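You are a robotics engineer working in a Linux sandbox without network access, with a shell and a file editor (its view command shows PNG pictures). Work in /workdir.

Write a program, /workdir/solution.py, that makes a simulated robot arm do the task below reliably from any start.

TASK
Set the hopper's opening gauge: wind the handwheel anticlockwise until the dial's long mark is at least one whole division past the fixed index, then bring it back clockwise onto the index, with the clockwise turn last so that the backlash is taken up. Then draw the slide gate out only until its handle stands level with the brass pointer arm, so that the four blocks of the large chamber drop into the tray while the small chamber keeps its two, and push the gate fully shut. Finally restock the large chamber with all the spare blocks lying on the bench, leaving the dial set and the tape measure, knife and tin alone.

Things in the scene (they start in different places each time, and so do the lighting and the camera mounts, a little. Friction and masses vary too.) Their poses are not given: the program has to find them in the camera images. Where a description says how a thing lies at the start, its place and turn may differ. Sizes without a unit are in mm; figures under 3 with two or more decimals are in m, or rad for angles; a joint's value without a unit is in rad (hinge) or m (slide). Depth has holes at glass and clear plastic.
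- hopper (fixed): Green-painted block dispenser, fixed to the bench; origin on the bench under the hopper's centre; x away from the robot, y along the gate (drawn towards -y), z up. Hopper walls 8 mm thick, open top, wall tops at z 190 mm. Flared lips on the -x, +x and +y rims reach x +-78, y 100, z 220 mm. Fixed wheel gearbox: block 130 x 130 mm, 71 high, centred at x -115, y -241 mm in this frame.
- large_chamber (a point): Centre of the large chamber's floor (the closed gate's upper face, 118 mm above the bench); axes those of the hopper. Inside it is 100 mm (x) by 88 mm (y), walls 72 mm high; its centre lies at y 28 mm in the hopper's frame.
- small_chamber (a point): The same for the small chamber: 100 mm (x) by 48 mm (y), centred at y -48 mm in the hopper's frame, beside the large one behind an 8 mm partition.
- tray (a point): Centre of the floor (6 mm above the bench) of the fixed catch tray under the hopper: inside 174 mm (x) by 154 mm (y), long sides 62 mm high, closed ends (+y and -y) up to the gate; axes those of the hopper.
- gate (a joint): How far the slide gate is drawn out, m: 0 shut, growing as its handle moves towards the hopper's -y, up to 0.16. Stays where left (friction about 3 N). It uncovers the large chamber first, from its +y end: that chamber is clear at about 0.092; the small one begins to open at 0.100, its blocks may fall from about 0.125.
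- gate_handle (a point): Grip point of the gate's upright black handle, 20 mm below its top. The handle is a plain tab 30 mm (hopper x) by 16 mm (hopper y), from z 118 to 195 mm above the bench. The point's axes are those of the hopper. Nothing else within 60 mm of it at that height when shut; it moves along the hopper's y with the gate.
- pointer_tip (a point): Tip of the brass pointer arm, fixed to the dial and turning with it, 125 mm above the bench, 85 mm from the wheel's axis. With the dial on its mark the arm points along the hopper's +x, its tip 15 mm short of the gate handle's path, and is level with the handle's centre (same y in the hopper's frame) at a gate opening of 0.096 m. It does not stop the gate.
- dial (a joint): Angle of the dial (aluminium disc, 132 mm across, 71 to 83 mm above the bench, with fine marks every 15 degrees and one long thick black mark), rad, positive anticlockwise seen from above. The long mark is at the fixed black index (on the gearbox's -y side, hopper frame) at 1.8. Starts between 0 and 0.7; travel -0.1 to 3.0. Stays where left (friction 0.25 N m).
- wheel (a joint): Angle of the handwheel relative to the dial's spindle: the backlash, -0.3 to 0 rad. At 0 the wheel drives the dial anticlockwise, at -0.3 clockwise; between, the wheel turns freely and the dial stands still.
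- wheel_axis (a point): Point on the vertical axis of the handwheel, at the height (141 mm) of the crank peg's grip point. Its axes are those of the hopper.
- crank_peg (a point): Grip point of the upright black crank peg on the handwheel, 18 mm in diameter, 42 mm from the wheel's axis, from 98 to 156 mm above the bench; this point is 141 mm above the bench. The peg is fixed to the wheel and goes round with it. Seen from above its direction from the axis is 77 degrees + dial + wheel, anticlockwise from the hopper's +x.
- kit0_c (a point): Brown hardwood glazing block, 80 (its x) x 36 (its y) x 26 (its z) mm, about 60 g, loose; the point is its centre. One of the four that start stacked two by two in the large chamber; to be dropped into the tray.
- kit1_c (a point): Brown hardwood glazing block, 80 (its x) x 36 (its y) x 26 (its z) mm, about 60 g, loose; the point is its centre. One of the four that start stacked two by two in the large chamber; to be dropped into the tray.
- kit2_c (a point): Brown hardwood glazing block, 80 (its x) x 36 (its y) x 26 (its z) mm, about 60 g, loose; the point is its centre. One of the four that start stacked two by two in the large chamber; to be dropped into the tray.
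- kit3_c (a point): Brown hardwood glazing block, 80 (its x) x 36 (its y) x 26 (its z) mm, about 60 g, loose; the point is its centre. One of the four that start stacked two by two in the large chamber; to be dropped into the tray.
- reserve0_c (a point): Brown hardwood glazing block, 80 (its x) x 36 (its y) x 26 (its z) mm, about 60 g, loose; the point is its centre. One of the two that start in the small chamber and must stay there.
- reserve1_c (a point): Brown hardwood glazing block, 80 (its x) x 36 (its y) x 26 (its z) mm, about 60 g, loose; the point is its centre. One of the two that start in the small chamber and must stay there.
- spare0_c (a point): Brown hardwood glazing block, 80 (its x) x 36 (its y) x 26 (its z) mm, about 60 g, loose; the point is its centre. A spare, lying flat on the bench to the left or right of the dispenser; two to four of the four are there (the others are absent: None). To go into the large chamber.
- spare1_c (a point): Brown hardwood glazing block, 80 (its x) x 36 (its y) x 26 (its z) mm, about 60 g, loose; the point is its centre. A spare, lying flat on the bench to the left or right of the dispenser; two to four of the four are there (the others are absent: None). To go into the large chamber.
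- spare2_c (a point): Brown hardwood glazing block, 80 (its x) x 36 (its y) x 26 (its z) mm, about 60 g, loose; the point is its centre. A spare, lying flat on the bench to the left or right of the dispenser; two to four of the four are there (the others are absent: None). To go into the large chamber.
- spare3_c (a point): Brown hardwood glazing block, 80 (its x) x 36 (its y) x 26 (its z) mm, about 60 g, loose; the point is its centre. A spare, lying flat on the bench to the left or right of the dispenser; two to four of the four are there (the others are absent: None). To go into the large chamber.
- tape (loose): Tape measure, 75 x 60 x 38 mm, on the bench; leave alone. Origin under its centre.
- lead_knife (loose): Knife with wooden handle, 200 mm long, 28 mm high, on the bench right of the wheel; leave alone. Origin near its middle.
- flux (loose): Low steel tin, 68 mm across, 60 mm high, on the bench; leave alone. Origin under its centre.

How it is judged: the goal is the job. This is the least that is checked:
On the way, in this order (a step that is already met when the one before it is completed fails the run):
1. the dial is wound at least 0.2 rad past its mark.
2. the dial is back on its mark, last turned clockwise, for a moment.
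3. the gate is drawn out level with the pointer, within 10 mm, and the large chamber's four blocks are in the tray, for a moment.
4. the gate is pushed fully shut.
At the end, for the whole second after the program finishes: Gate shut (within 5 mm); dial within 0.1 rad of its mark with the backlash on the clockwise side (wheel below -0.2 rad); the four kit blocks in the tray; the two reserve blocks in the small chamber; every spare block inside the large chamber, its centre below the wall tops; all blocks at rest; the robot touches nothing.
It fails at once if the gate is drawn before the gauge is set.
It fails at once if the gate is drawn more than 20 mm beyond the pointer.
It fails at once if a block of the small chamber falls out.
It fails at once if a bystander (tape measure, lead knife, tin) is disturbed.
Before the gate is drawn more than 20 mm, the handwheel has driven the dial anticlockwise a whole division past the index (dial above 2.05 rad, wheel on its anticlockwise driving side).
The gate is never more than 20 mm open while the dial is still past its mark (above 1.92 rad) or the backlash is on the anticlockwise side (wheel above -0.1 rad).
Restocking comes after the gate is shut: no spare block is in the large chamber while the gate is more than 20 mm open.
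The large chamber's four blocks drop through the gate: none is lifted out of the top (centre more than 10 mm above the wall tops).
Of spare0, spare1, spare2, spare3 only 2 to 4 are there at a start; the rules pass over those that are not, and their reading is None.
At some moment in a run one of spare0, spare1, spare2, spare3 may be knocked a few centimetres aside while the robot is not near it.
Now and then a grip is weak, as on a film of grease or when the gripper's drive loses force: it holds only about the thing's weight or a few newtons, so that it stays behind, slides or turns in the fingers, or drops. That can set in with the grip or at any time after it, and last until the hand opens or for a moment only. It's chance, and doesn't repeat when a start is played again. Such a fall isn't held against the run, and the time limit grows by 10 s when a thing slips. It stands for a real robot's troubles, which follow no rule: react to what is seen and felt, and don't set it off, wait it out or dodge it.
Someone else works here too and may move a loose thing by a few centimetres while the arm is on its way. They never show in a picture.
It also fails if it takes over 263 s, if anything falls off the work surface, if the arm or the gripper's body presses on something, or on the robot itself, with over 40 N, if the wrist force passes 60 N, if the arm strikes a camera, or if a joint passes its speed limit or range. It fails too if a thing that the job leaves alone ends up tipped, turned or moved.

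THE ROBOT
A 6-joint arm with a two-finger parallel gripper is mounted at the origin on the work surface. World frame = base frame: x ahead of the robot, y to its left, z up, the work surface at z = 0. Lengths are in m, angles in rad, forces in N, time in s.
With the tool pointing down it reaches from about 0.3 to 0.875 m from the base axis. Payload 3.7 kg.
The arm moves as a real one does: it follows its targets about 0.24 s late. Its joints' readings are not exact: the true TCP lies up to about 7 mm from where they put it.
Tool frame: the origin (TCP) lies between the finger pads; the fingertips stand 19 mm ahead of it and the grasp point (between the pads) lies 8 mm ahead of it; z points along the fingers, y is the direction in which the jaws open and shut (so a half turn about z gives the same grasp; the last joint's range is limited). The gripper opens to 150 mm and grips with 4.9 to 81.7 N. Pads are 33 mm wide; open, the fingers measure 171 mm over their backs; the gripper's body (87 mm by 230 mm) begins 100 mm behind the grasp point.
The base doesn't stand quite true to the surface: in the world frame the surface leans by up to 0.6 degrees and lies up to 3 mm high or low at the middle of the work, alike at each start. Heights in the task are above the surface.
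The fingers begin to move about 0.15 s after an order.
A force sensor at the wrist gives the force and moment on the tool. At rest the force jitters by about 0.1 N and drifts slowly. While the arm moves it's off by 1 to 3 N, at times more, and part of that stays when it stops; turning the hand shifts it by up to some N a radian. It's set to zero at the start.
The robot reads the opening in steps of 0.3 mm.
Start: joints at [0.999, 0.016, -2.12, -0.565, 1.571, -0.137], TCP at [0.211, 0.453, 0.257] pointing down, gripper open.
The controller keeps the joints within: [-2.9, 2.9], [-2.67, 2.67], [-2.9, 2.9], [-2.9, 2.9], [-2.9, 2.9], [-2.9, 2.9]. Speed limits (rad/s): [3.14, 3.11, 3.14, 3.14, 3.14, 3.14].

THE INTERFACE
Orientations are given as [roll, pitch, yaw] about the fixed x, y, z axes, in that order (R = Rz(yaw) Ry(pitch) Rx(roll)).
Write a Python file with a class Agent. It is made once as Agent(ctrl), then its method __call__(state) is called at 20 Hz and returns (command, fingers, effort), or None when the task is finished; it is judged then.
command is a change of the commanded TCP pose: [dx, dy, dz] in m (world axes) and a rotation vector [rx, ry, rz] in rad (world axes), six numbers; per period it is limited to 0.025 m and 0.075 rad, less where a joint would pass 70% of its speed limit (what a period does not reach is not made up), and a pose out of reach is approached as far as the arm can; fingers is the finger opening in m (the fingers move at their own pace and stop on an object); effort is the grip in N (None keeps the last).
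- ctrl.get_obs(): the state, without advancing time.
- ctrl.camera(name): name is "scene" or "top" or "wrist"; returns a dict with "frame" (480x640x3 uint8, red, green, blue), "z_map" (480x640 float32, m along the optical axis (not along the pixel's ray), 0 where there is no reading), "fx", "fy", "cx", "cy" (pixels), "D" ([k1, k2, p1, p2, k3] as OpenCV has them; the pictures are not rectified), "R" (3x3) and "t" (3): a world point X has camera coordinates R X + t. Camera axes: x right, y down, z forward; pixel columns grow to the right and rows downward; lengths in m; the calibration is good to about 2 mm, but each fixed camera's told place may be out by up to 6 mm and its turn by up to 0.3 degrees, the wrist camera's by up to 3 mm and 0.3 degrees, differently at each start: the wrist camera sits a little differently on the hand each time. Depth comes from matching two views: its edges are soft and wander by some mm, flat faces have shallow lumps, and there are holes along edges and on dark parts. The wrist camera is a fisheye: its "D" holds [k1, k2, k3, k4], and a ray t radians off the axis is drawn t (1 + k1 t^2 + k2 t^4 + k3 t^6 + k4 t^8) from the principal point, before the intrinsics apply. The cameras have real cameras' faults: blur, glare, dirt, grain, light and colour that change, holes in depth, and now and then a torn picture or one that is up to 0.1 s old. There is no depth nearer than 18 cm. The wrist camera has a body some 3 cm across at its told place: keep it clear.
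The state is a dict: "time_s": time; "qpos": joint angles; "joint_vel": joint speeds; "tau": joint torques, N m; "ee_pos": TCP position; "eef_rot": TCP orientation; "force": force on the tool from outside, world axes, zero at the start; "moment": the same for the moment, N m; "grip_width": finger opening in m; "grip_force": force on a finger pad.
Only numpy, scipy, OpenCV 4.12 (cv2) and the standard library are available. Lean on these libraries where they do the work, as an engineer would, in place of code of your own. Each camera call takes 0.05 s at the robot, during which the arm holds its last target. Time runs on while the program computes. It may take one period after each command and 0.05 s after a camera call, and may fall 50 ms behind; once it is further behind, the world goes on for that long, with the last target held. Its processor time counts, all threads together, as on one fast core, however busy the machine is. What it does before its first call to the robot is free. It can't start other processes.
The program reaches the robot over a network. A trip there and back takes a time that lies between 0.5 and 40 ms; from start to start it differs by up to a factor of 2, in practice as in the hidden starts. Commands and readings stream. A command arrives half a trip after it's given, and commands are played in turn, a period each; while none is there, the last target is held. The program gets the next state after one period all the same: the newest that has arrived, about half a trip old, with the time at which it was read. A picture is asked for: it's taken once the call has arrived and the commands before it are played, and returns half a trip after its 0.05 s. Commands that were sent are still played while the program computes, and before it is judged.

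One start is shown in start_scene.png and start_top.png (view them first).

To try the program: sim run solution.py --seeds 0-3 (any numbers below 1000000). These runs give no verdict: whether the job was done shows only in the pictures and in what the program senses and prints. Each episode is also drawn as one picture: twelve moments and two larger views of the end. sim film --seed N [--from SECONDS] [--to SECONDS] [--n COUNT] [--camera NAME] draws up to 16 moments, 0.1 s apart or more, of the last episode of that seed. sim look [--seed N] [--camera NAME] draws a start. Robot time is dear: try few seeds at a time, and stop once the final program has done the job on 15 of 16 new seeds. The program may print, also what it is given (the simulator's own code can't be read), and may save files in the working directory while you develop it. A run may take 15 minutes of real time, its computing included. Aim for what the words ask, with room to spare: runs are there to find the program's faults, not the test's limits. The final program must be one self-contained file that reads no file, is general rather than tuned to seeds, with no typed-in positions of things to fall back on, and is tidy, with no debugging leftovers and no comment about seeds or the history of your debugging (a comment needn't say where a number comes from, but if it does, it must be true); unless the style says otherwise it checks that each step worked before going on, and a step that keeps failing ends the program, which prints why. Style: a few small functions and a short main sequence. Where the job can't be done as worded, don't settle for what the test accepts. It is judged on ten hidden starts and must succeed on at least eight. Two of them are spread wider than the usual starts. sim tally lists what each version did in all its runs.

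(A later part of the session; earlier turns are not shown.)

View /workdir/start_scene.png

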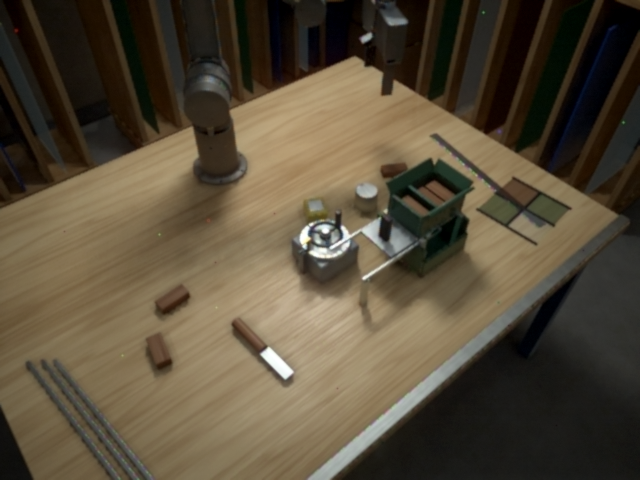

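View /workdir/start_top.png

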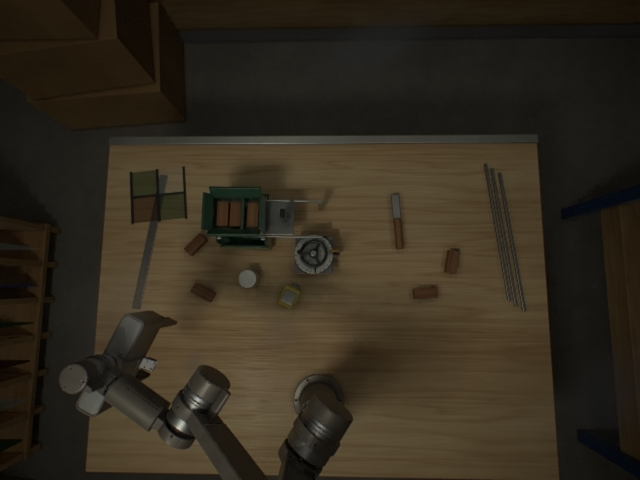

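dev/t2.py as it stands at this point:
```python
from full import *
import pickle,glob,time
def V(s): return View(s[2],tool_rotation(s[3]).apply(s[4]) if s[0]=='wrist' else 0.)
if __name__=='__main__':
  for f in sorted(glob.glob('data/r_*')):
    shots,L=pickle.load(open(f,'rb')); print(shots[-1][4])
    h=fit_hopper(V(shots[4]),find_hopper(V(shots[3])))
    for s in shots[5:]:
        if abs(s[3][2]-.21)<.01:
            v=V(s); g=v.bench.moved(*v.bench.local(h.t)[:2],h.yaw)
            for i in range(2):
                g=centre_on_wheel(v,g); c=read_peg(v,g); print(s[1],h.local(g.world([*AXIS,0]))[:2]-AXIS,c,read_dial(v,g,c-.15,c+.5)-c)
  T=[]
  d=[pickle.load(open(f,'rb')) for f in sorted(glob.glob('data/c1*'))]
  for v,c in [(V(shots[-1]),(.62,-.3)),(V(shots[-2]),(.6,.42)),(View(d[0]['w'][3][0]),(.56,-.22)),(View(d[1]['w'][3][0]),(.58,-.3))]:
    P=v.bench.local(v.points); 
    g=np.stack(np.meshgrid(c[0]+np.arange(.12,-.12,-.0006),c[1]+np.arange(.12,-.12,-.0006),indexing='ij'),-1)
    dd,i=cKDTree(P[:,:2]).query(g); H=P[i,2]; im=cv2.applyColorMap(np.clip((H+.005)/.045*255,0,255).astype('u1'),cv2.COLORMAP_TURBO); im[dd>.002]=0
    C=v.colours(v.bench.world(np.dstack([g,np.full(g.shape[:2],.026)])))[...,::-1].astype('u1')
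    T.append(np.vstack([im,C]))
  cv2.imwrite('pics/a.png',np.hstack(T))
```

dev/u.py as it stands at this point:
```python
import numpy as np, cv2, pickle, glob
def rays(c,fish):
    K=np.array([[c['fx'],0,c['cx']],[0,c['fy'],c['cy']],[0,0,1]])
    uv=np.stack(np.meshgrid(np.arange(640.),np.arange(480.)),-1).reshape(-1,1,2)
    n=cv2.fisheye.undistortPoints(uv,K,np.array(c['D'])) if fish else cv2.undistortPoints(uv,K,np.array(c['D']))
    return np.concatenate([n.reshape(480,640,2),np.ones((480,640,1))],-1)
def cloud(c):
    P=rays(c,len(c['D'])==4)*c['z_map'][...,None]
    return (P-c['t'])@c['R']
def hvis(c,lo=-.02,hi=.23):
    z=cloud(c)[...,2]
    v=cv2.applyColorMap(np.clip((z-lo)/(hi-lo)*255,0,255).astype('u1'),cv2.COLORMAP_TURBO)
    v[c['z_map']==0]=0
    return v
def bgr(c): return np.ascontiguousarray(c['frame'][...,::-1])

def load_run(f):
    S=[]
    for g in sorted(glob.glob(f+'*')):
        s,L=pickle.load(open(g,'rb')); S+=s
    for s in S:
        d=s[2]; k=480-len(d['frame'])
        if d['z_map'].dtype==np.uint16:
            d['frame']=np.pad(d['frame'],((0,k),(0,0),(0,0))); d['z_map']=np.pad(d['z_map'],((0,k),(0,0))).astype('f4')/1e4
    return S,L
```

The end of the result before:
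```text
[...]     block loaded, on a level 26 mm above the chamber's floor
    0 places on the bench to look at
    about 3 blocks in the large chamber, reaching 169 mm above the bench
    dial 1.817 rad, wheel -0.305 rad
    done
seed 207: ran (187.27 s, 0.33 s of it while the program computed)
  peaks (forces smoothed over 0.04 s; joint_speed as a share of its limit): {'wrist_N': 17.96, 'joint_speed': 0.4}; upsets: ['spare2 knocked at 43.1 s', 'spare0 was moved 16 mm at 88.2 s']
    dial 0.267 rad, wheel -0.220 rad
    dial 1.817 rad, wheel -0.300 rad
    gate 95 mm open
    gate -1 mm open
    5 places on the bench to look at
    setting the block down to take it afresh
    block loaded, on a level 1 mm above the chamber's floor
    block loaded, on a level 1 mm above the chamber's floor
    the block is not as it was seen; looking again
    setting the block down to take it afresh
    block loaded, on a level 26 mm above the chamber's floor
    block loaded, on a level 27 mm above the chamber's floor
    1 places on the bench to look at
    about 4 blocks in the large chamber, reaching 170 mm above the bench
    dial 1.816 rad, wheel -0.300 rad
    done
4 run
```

```bash
cd /workdir; for s in 208-211 212-215; do sim run solution.py --seeds $s; done | tee log4.txt | grep -v -E "drawn|printed"; sim film --seed 215 --n 2 --camera top; sim tally
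```

```text
seed 208: ran (132.06 s, 0.11 s of it while the program computed)
  peaks (forces smoothed over 0.04 s; joint_speed as a share of its limit): {'wrist_N': 16.36, 'joint_speed': 0.4}; upsets: ['spare2 knocked at 29.3 s']
    dial 0.610 rad, wheel -0.200 rad
    dial 1.817 rad, wheel -0.315 rad
    gate 96 mm open
    gate -0 mm open
    2 places on the bench to look at
    block loaded, on a level 1 mm above the chamber's floor
    setting the block down to take it afresh
    the block slipped from the fingers
    block loaded, on a level 1 mm above the chamber's floor
    1 places on the bench to look at
    about 2 blocks in the large chamber, reaching 144 mm above the bench
    dial 1.815 rad, wheel -0.310 rad
    done
seed 209: ran (175.33 s, 0.57 s of it while the program computed)
  peaks (forces smoothed over 0.04 s; joint_speed as a share of its limit): {'wrist_N': 17.48, 'joint_speed': 0.41}
    dial 0.105 rad, wheel -0.260 rad
    dial 1.824 rad, wheel -0.310 rad
    gate 96 mm open
    gate 0 mm open
    4 places on the bench to look at
    block loaded, on a level 1 mm above the chamber's floor
    setting the block down to take it afresh
    setting the block down to take it afresh
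    block loaded, on a level 2 mm above the chamber's floor
    block loaded, on a level 28 mm above the chamber's floor
    block loaded, on a level 28 mm above the chamber's floor
    0 places on the bench to look at
    about 4 blocks in the large chamber, reaching 171 mm above the bench
    dial 1.827 rad, wheel -0.305 rad
    done
seed 210: ran (147.87 s, 0.23 s of it while the program computed)
  peaks (forces smoothed over 0.04 s; joint_speed as a share of its limit): {'wrist_N': 22.66, 'joint_speed': 0.4}; upsets: ['spare1 knocked at 39.6 s', 'spare0 was moved 23 mm at 75.1 s']
    dial 0.307 rad, wheel -0.190 rad
    dial 1.813 rad, wheel -0.290 rad
    gate 96 mm open
    gate -2 mm open
    4 places on the bench to look at
    block loaded, on a level 1 mm above the chamber's floor
    the block is not as it was seen; looking again
    block loaded, on a level 1 mm above the chamber's floor
    block loaded, on a level 26 mm above the chamber's floor
    block loaded, on a level 27 mm above the chamber's floor
    0 places on the bench to look at
    about 4 blocks in the large chamber, reaching 169 mm above the bench
    dial 1.812 rad, wheel -0.295 rad
    done
seed 211: ran (141.37 s, 0.35 s of it while the program computed)
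  peaks (forces smoothed over 0.04 s; joint_speed as a share of its limit): {'wrist_N': 18.31, 'joint_speed': 0.4}; upsets: ['spare3 knocked at 26.3 s', 'spare0 was moved 22 mm at 75.7 s']
    dial 0.057 rad, wheel -0.145 rad
    dial 1.816 rad, wheel -0.295 rad
    gate 96 mm open
    gate -1 mm open
    4 places on the bench to look at
    block loaded, on a level 1 mm above the chamber's floor
    block loaded, on a level 1 mm above the chamber's floor
    block loaded, on a level 27 mm above the chamber's floor
    block loaded, on a level 27 mm above the chamber's floor
    0 places on the bench to look at
    about 4 blocks in the large chamber, reaching 170 mm above the bench
    dial 1.820 rad, wheel -0.305 rad
    done
4 run
seed 212: ran (129.56 s, 0.23 s of it while the program computed)
  peaks (forces smoothed over 0.04 s; joint_speed as a share of its limit): {'wrist_N': 22.55, 'joint_speed': 0.4}
    dial 0.052 rad, wheel -0.270 rad
    dial 1.828 rad, wheel -0.305 rad
    gate 94 mm open
    gate -1 mm open
    4 places on the bench to look at
    block loaded, on a level 0 mm above the chamber's floor
    block loaded, on a level 0 mm above the chamber's floor
    block loaded, on a level 26 mm above the chamber's floor
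    0 places on the bench to look at
    about 3 blocks in the large chamber, reaching 169 mm above the bench
    dial 1.816 rad, wheel -0.285 rad
    done
seed 213: ran (147.8 s, 0.42 s of it while the program computed)
  peaks (forces smoothed over 0.04 s; joint_speed as a share of its limit): {'wrist_N': 18.23, 'joint_speed': 0.41}
    dial 0.284 rad, wheel -0.135 rad
    dial 1.814 rad, wheel -0.295 rad
    gate 96 mm open
    gate -0 mm open
    4 places on the bench to look at
    block loaded, on a level 1 mm above the chamber's floor
    block loaded, on a level 1 mm above the chamber's floor
    block loaded, on a level 27 mm above the chamber's floor
    block loaded, on a level 27 mm above the chamber's floor
    1 places on the bench to look at
    about 4 blocks in the large chamber, reaching 170 mm above the bench
    dial 1.814 rad, wheel -0.295 rad
    done
seed 214: ran (116.11 s, 0.23 s of it while the program computed)
  peaks (forces smoothed over 0.04 s; joint_speed as a share of its limit): {'wrist_N': 21.62, 'joint_speed': 0.4}; upsets: ['spare0 was moved 24 mm at 8.1 s', 'spare2 knocked at 20.5 s']
    dial 0.162 rad, wheel -0.225 rad
    dial 1.810 rad, wheel -0.300 rad
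    gate 97 mm open
    gate -0 mm open
    3 places on the bench to look at
    the block slipped from the fingers
    block loaded, on a level 1 mm above the chamber's floor
    block loaded, on a level 1 mm above the chamber's floor
    0 places on the bench to look at
    about 2 blocks in the large chamber, reaching 144 mm above the bench
    dial 1.810 rad, wheel -0.290 rad
    done
seed 215: ran (128.17 s, 0.38 s of it while the program computed)
  peaks (forces smoothed over 0.04 s; joint_speed as a share of its limit): {'wrist_N': 23.62, 'joint_speed': 0.4}; upsets: ['spare0 was moved 25 mm at 10.4 s', 'spare0 knocked at 51.8 s']
    dial 0.300 rad, wheel -0.095 rad
    dial 1.806 rad, wheel -0.295 rad
    gate 94 mm open
    gate -1 mm open
    4 places on the bench to look at
    block loaded, on a level -0 mm above the chamber's floor
    block loaded, on a level 0 mm above the chamber's floor
    block loaded, on a level 26 mm above the chamber's floor
    0 places on the bench to look at
    about 3 blocks in the large chamber, reaching 169 mm above the bench
    dial 1.805 rad, wheel -0.290 rad
    done
4 run
picture: /workdir/pics/part_1_215.png
versions 1-2: 22 runs
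version 3, dev/dbg.py: 2 runs, on seeds 7-8; peak wrist force 31 N, highest fall 62 mm, largest shift of a thing to be left alone 0 mm
version 4, dev/dbg.py: 1 runs, on seeds 1; peak wrist force 17 N, highest fall 69 mm, largest shift of a thing to be left alone 15 mm
version 5, dev/dbg.py: 4 runs, on seeds 0,7,10,12; peak wrist force 21 N, highest fall 68 mm, largest shift of a thing to be left alone 5 mm
version 6, dev/dbg.py: 4 runs, on seeds 5-6,14,17; peak wrist force 22 N, highest fall 72 mm, largest shift of a thing to be left alone 0 mm
version 7, dev/exp.py: 4 runs, on seeds 6,17,20-21; peak wrist force 11 N, highest fall 81 mm, largest shift of a thing to be left alone 0 mm
version 8, dev/exp.py: 4 runs, on seeds 6,17,20-21; peak wrist force 11 N, highest fall 63 mm, largest shift of a thing to be left alone 0 mm
version 9, dev/exp.py: 1 runs, on seeds 6; peak wrist force 31 N, highest fall 50 mm, largest shift of a thing to be left alone 0 mm
version 10, dev/exp.py: 8 runs, on seeds 6,17,20-25; peak wrist force 11 N, highest fall 80 mm, largest shift of a thing to be left alone 0 mm
version 11, dev/dbg2.py: 4 runs, on seeds 30-33; peak wrist force 34 N, highest fall 219 mm, largest shift of a thing to be left alone 99 mm
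version 12, solution.py: 8 runs, on seeds 100-107; peak wrist force 22 N, highest fall 80 mm, largest shift of a thing to be left alone 4 mm
version 13, dev/dbg.py: 2 runs, on seeds 100,106; peak wrist force 19 N, highest fall 80 mm, largest shift of a thing to be left alone 4 mm
version 14, solution.py as it stands: 16 runs, on seeds 200-215; peak wrist force 24 N, highest fall 83 mm, largest shift of a thing to be left alone 1 mm
```

```bash
cd /workdir; cat > dev/t9.py <<'E'
from t2 import *
from u import load_run
import full,sys; full.print=lambda *a:None
S,L=load_run(sys.argv[1]); c=np.array(eval(sys.argv[2])); T=[]
for t in eval(sys.argv[3]):
    s=min((s for s in S if s[0]=='wrist'),key=lambda s:abs(s[1]-t)); v=V(s)
    g=np.stack(np.meshgrid(c[0]+np.arange(.14,-.14,-.0006),c[1]+np.arange(.1,-.1,-.0006),indexing='ij'),-1)
    C=v.colours(v.bench.world(np.dstack([g,np.full(g.shape[:2],.022)])))[...,::-1]; C=(C*130/C.mean()).clip(0,255).astype('u1').copy()
    C[::33,::3]=(0,255,0); C[::3,::33]=(0,255,0); cv2.putText(C,'%.1f'%s[1],(5,20),0,.7,(0,0,255),2); T.append(C)
cv2.imwrite(sys.argv[4],np.hstack(T))
E
python3 dev/t9.py data/r_224584_501.pkl "(.6,-.28)" "(5.8,20,50,72.3,130)" pics/a.png; grep upsets log1.txt; sim run dev/dbg.py --seeds 1 > log5.txt; grep -E "seed|peaks|found|again|clear|grasp|grip|contact|no block|pkl|seen" log5.txt | sed 's/array//g;s/np.float64//g' | cut -c1-200; sim tally | tail -2
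```

View /workdir/pics/a.png

```text
  peaks (forces smoothed over 0.04 s; joint_speed as a share of its limit): {'wrist_N': 16.5, 'joint_speed': 0.41}; upsets: ['spare3 knocked at 7.6 s']
  peaks (forces smoothed over 0.04 s; joint_speed as a share of its limit): {'wrist_N': 18.98, 'joint_speed': 0.4}; upsets: ['spare1 knocked at 42.2 s']
seed 1: ran (157.37 s, 0.28 s of it while the program computed)
  peaks (forces smoothed over 0.04 s; joint_speed as a share of its limit): {'wrist_N': 16.2, 'joint_speed': 0.4}; upsets: ['spare2 knocked at 38.7 s']
      37.8 contact 37.75 [ 7.7 -6.1 -7.2] [ 0.655   0.1232  0.1772 -0.0041 -0.0016  0.1929]
      51.0    grasp [ 0.42  -0.489  0.03   0.     0.    -0.303] ((0.06), True) 0.089
      53.5    again (([ 0.0003, -0.0005]), -0.002)
      53.5    clear 0.089
      56.3    grip 0.0358 30.0 [-2.4  0.5  1.7]
      71.2 contact 71.225 [-0.5 -7.3  1.6] [ 0.6224  0.2894  0.1474 -0.0031 -0.0021  0.199 ]
      75.3    grasp [ 0.521 -0.278  0.03   0.     0.     0.334] ((0.104), False) 0.0241
      77.5    again (([-0.001 , -0.0012]), -0.019)
      77.5    clear 0.0287
      80.4    grip 0.0799 29.9 [-1.5  0.1  1.7]
      90.3    grasp [ 0.477 -0.276  0.03   0.     0.    -1.233] ((0.06), True) 0.0344
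      93.5    again (([0.0001, 0.0001]), -0.012)
      93.5    clear 0.0342
      96.3    grip 0.0358 30.0 [-2.7  1.3  1.3]
     107.9    grasp [ 0.494  0.5    0.03   0.     0.    -0.619] ((0.06), True) 0.0576
     110.5    again (([ 0.0017, -0.001 ]), 0.004)
     110.5    clear 0.0571
     113.4    grip 0.0358 30.0 [-2.4  0.5  1. ]
     125.9 contact 125.8917 [-0.9 -6.8  1.6] [ 0.6225  0.2895  0.1733 -0.0027 -0.002   0.1981]
     128.8    grasp [ 0.413  0.308  0.03   0.     0.    -0.578] ((0.06), True) 0.0215
     131.4    again (([ 0.0004, -0.    ]), -0.006)
     131.4    clear 0.0217
     134.3    grip 0.0358 30.0 [-2.5  0.3  1.5]
     156.0 data/r_225967_436.pkl
seed 1 drawn, picture: /workdir/pics/film_81_1.png
version 14, solution.py as it stands: 16 runs, on seeds 200-215; peak wrist force 24 N, highest fall 83 mm, largest shift of a thing to be left alone 1 mm
version 15, dev/dbg.py: 1 runs, on seeds 1; peak wrist force 16 N, highest fall 73 mm, largest shift of a thing to be left alone 0 mm
```

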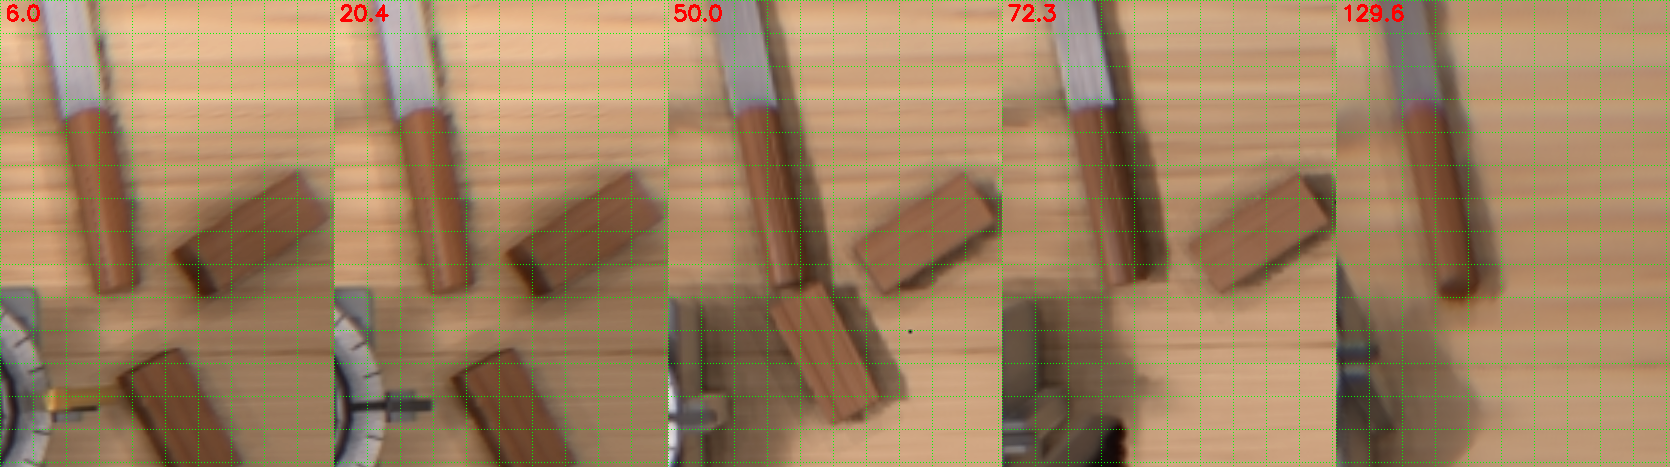

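```bash
cd /workdir; cat > dev/t10.py <<'E'
from t2 import *
from u import load_run
import full; full.print=lambda *a:None
S,L=load_run('data/r_225967_436.pkl'); h=fit_hopper(V(S[4]),find_hopper(V(S[3])))
T=[]
for t in (75.3,77.5):
    ss=sorted(S,key=lambda s:abs(s[1]-t))[:2]; vs=[V(s) for s in ss]; P=np.vstack([loose_points(v,h) for v in vs]); P=P[P[:,2]<.07]; b=nearest_block(P,np.array([.521,-.278])); O=obstacles(P,b,h.world(FIXTURE))
    for g in list(grasp_options(b))[:4]: print(t,g.square,round(g.opening,3),round(g.pose[5],2),round(clearance(g,O,-1),4))
    g=np.stack(np.meshgrid(np.arange(-400,400)/5000,np.arange(-400,400)/5000),-1)@np.array([unit(b.yaw),unit(b.yaw+np.pi/2)])+b.centre
    im=vs[0].colours(vs[0].bench.world(np.dstack([g,np.full(g.shape[:2],.022)])))[...,::-1]; im=(im*140/im.mean()).clip(0,255).astype('u1').copy()
    for a in (b.local(O[O[:,2]>.011])*5000+400).astype(int): cv2.circle(im,tuple(map(int,a)),2,(0,255,0),-1)
    cv2.rectangle(im,(200,310),(600,490),(255,255,255))
    for s in(-1,1): cv2.rectangle(im,(318,400+s*115),(482,400+s*168),(0,0,255))
    T.append(im)
cv2.imwrite('pics/b.png',np.hstack(T))
E
python3 dev/t10.py
```

View /workdir/pics/b.png

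```text
75.3 True 0.06 -1.24 -0.0052
75.3 True 0.046 -1.24 -0.0007
75.3 False 0.06 -1.24 -0.0052
75.3 False 0.06 -1.24 -0.0059
77.5 True 0.06 -1.26 -0.005
77.5 True 0.046 -1.26 -0.001
77.5 False 0.06 -1.26 -0.005
77.5 False 0.06 -1.26 -0.005
```

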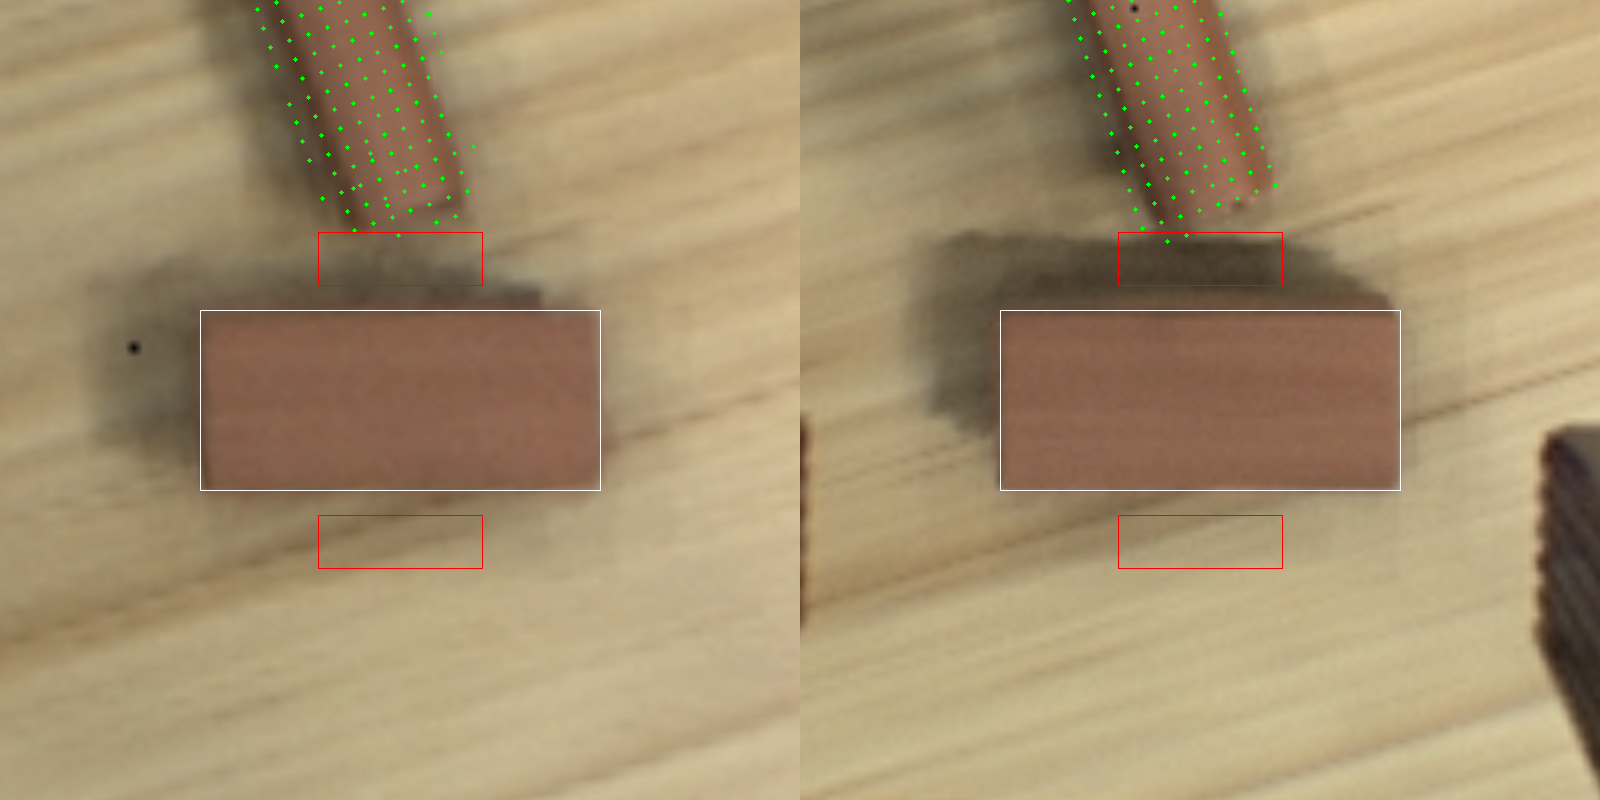

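```bash
cd /workdir; python3 - <<'E'
import cv2,numpy as np,glob
T=[]
for s in range(200,216):
    im=cv2.imread(glob.glob(f'pics/film_*_{s}.png')[0])
    a=cv2.resize(im[50:215,10:290],(356,210),interpolation=cv2.INTER_CUBIC); b=im[790:1000,690:1100]
    t=np.hstack([a,b]); cv2.putText(t,str(s),(4,20),0,.7,(0,255,255),2); T.append(t)
cv2.imwrite('pics/a.png',np.vstack([np.hstack(T[i:i+2]) for i in range(0,16,2)]))
E
md5sum solution.py; grep -nE "DBG|seed|open\(|pickle" solution.py; wc -l solution.py; cat log3.txt log4.txt | grep -c slipped;  cat log3.txt log4.txt | grep -o "knocked at" | wc -l; cat log3.txt log4.txt | grep -o "was moved" | wc -l; cat log3.txt log4.txt | grep -c "setting the"
```

View /workdir/pics/a.png

```text
ccef3c5d2773fbc08eb09e151071394b  solution.py
1014 solution.py
4
12
8
9
```

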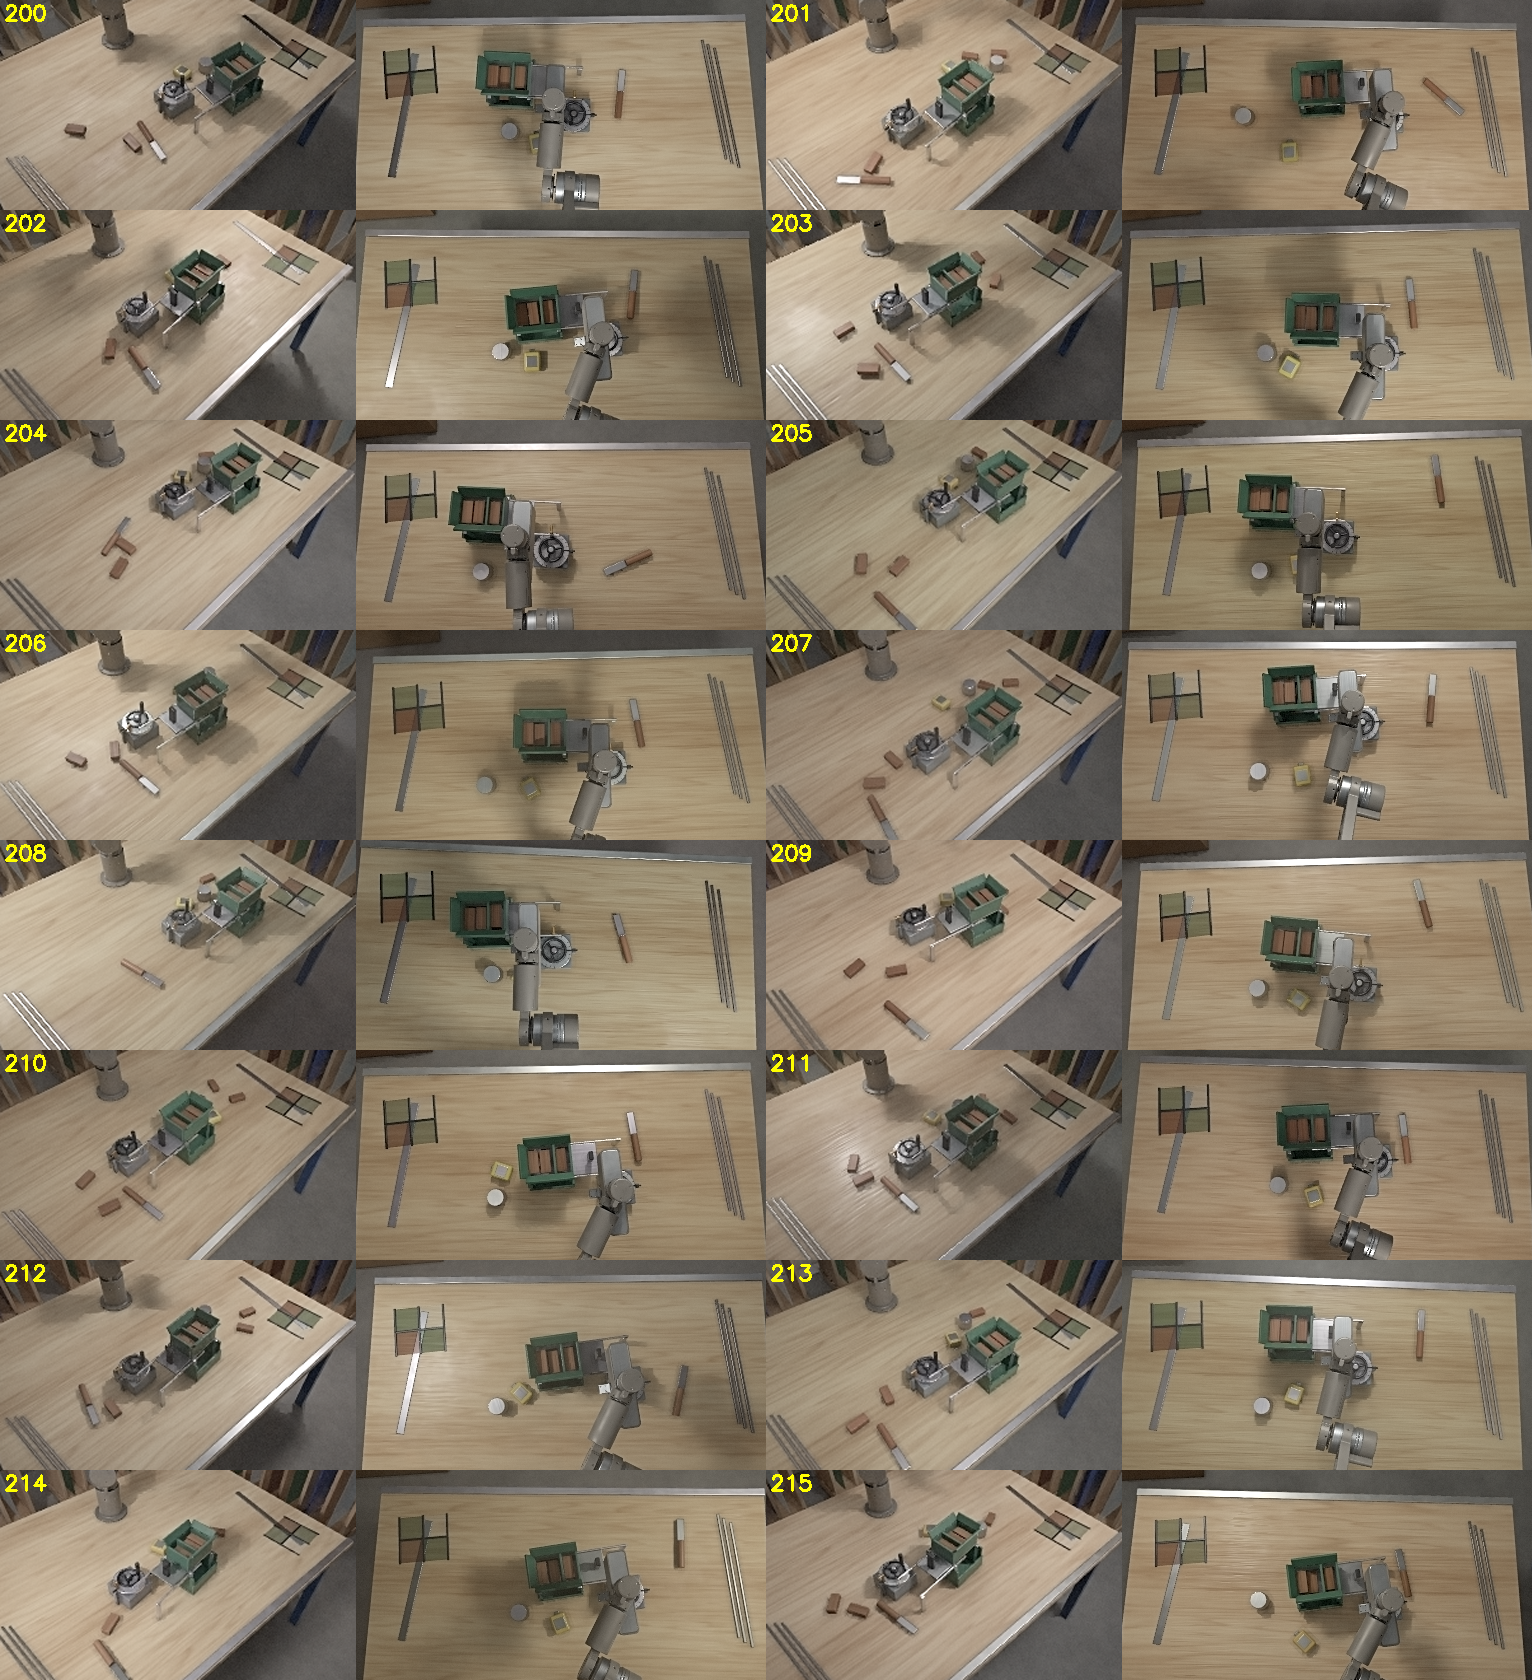

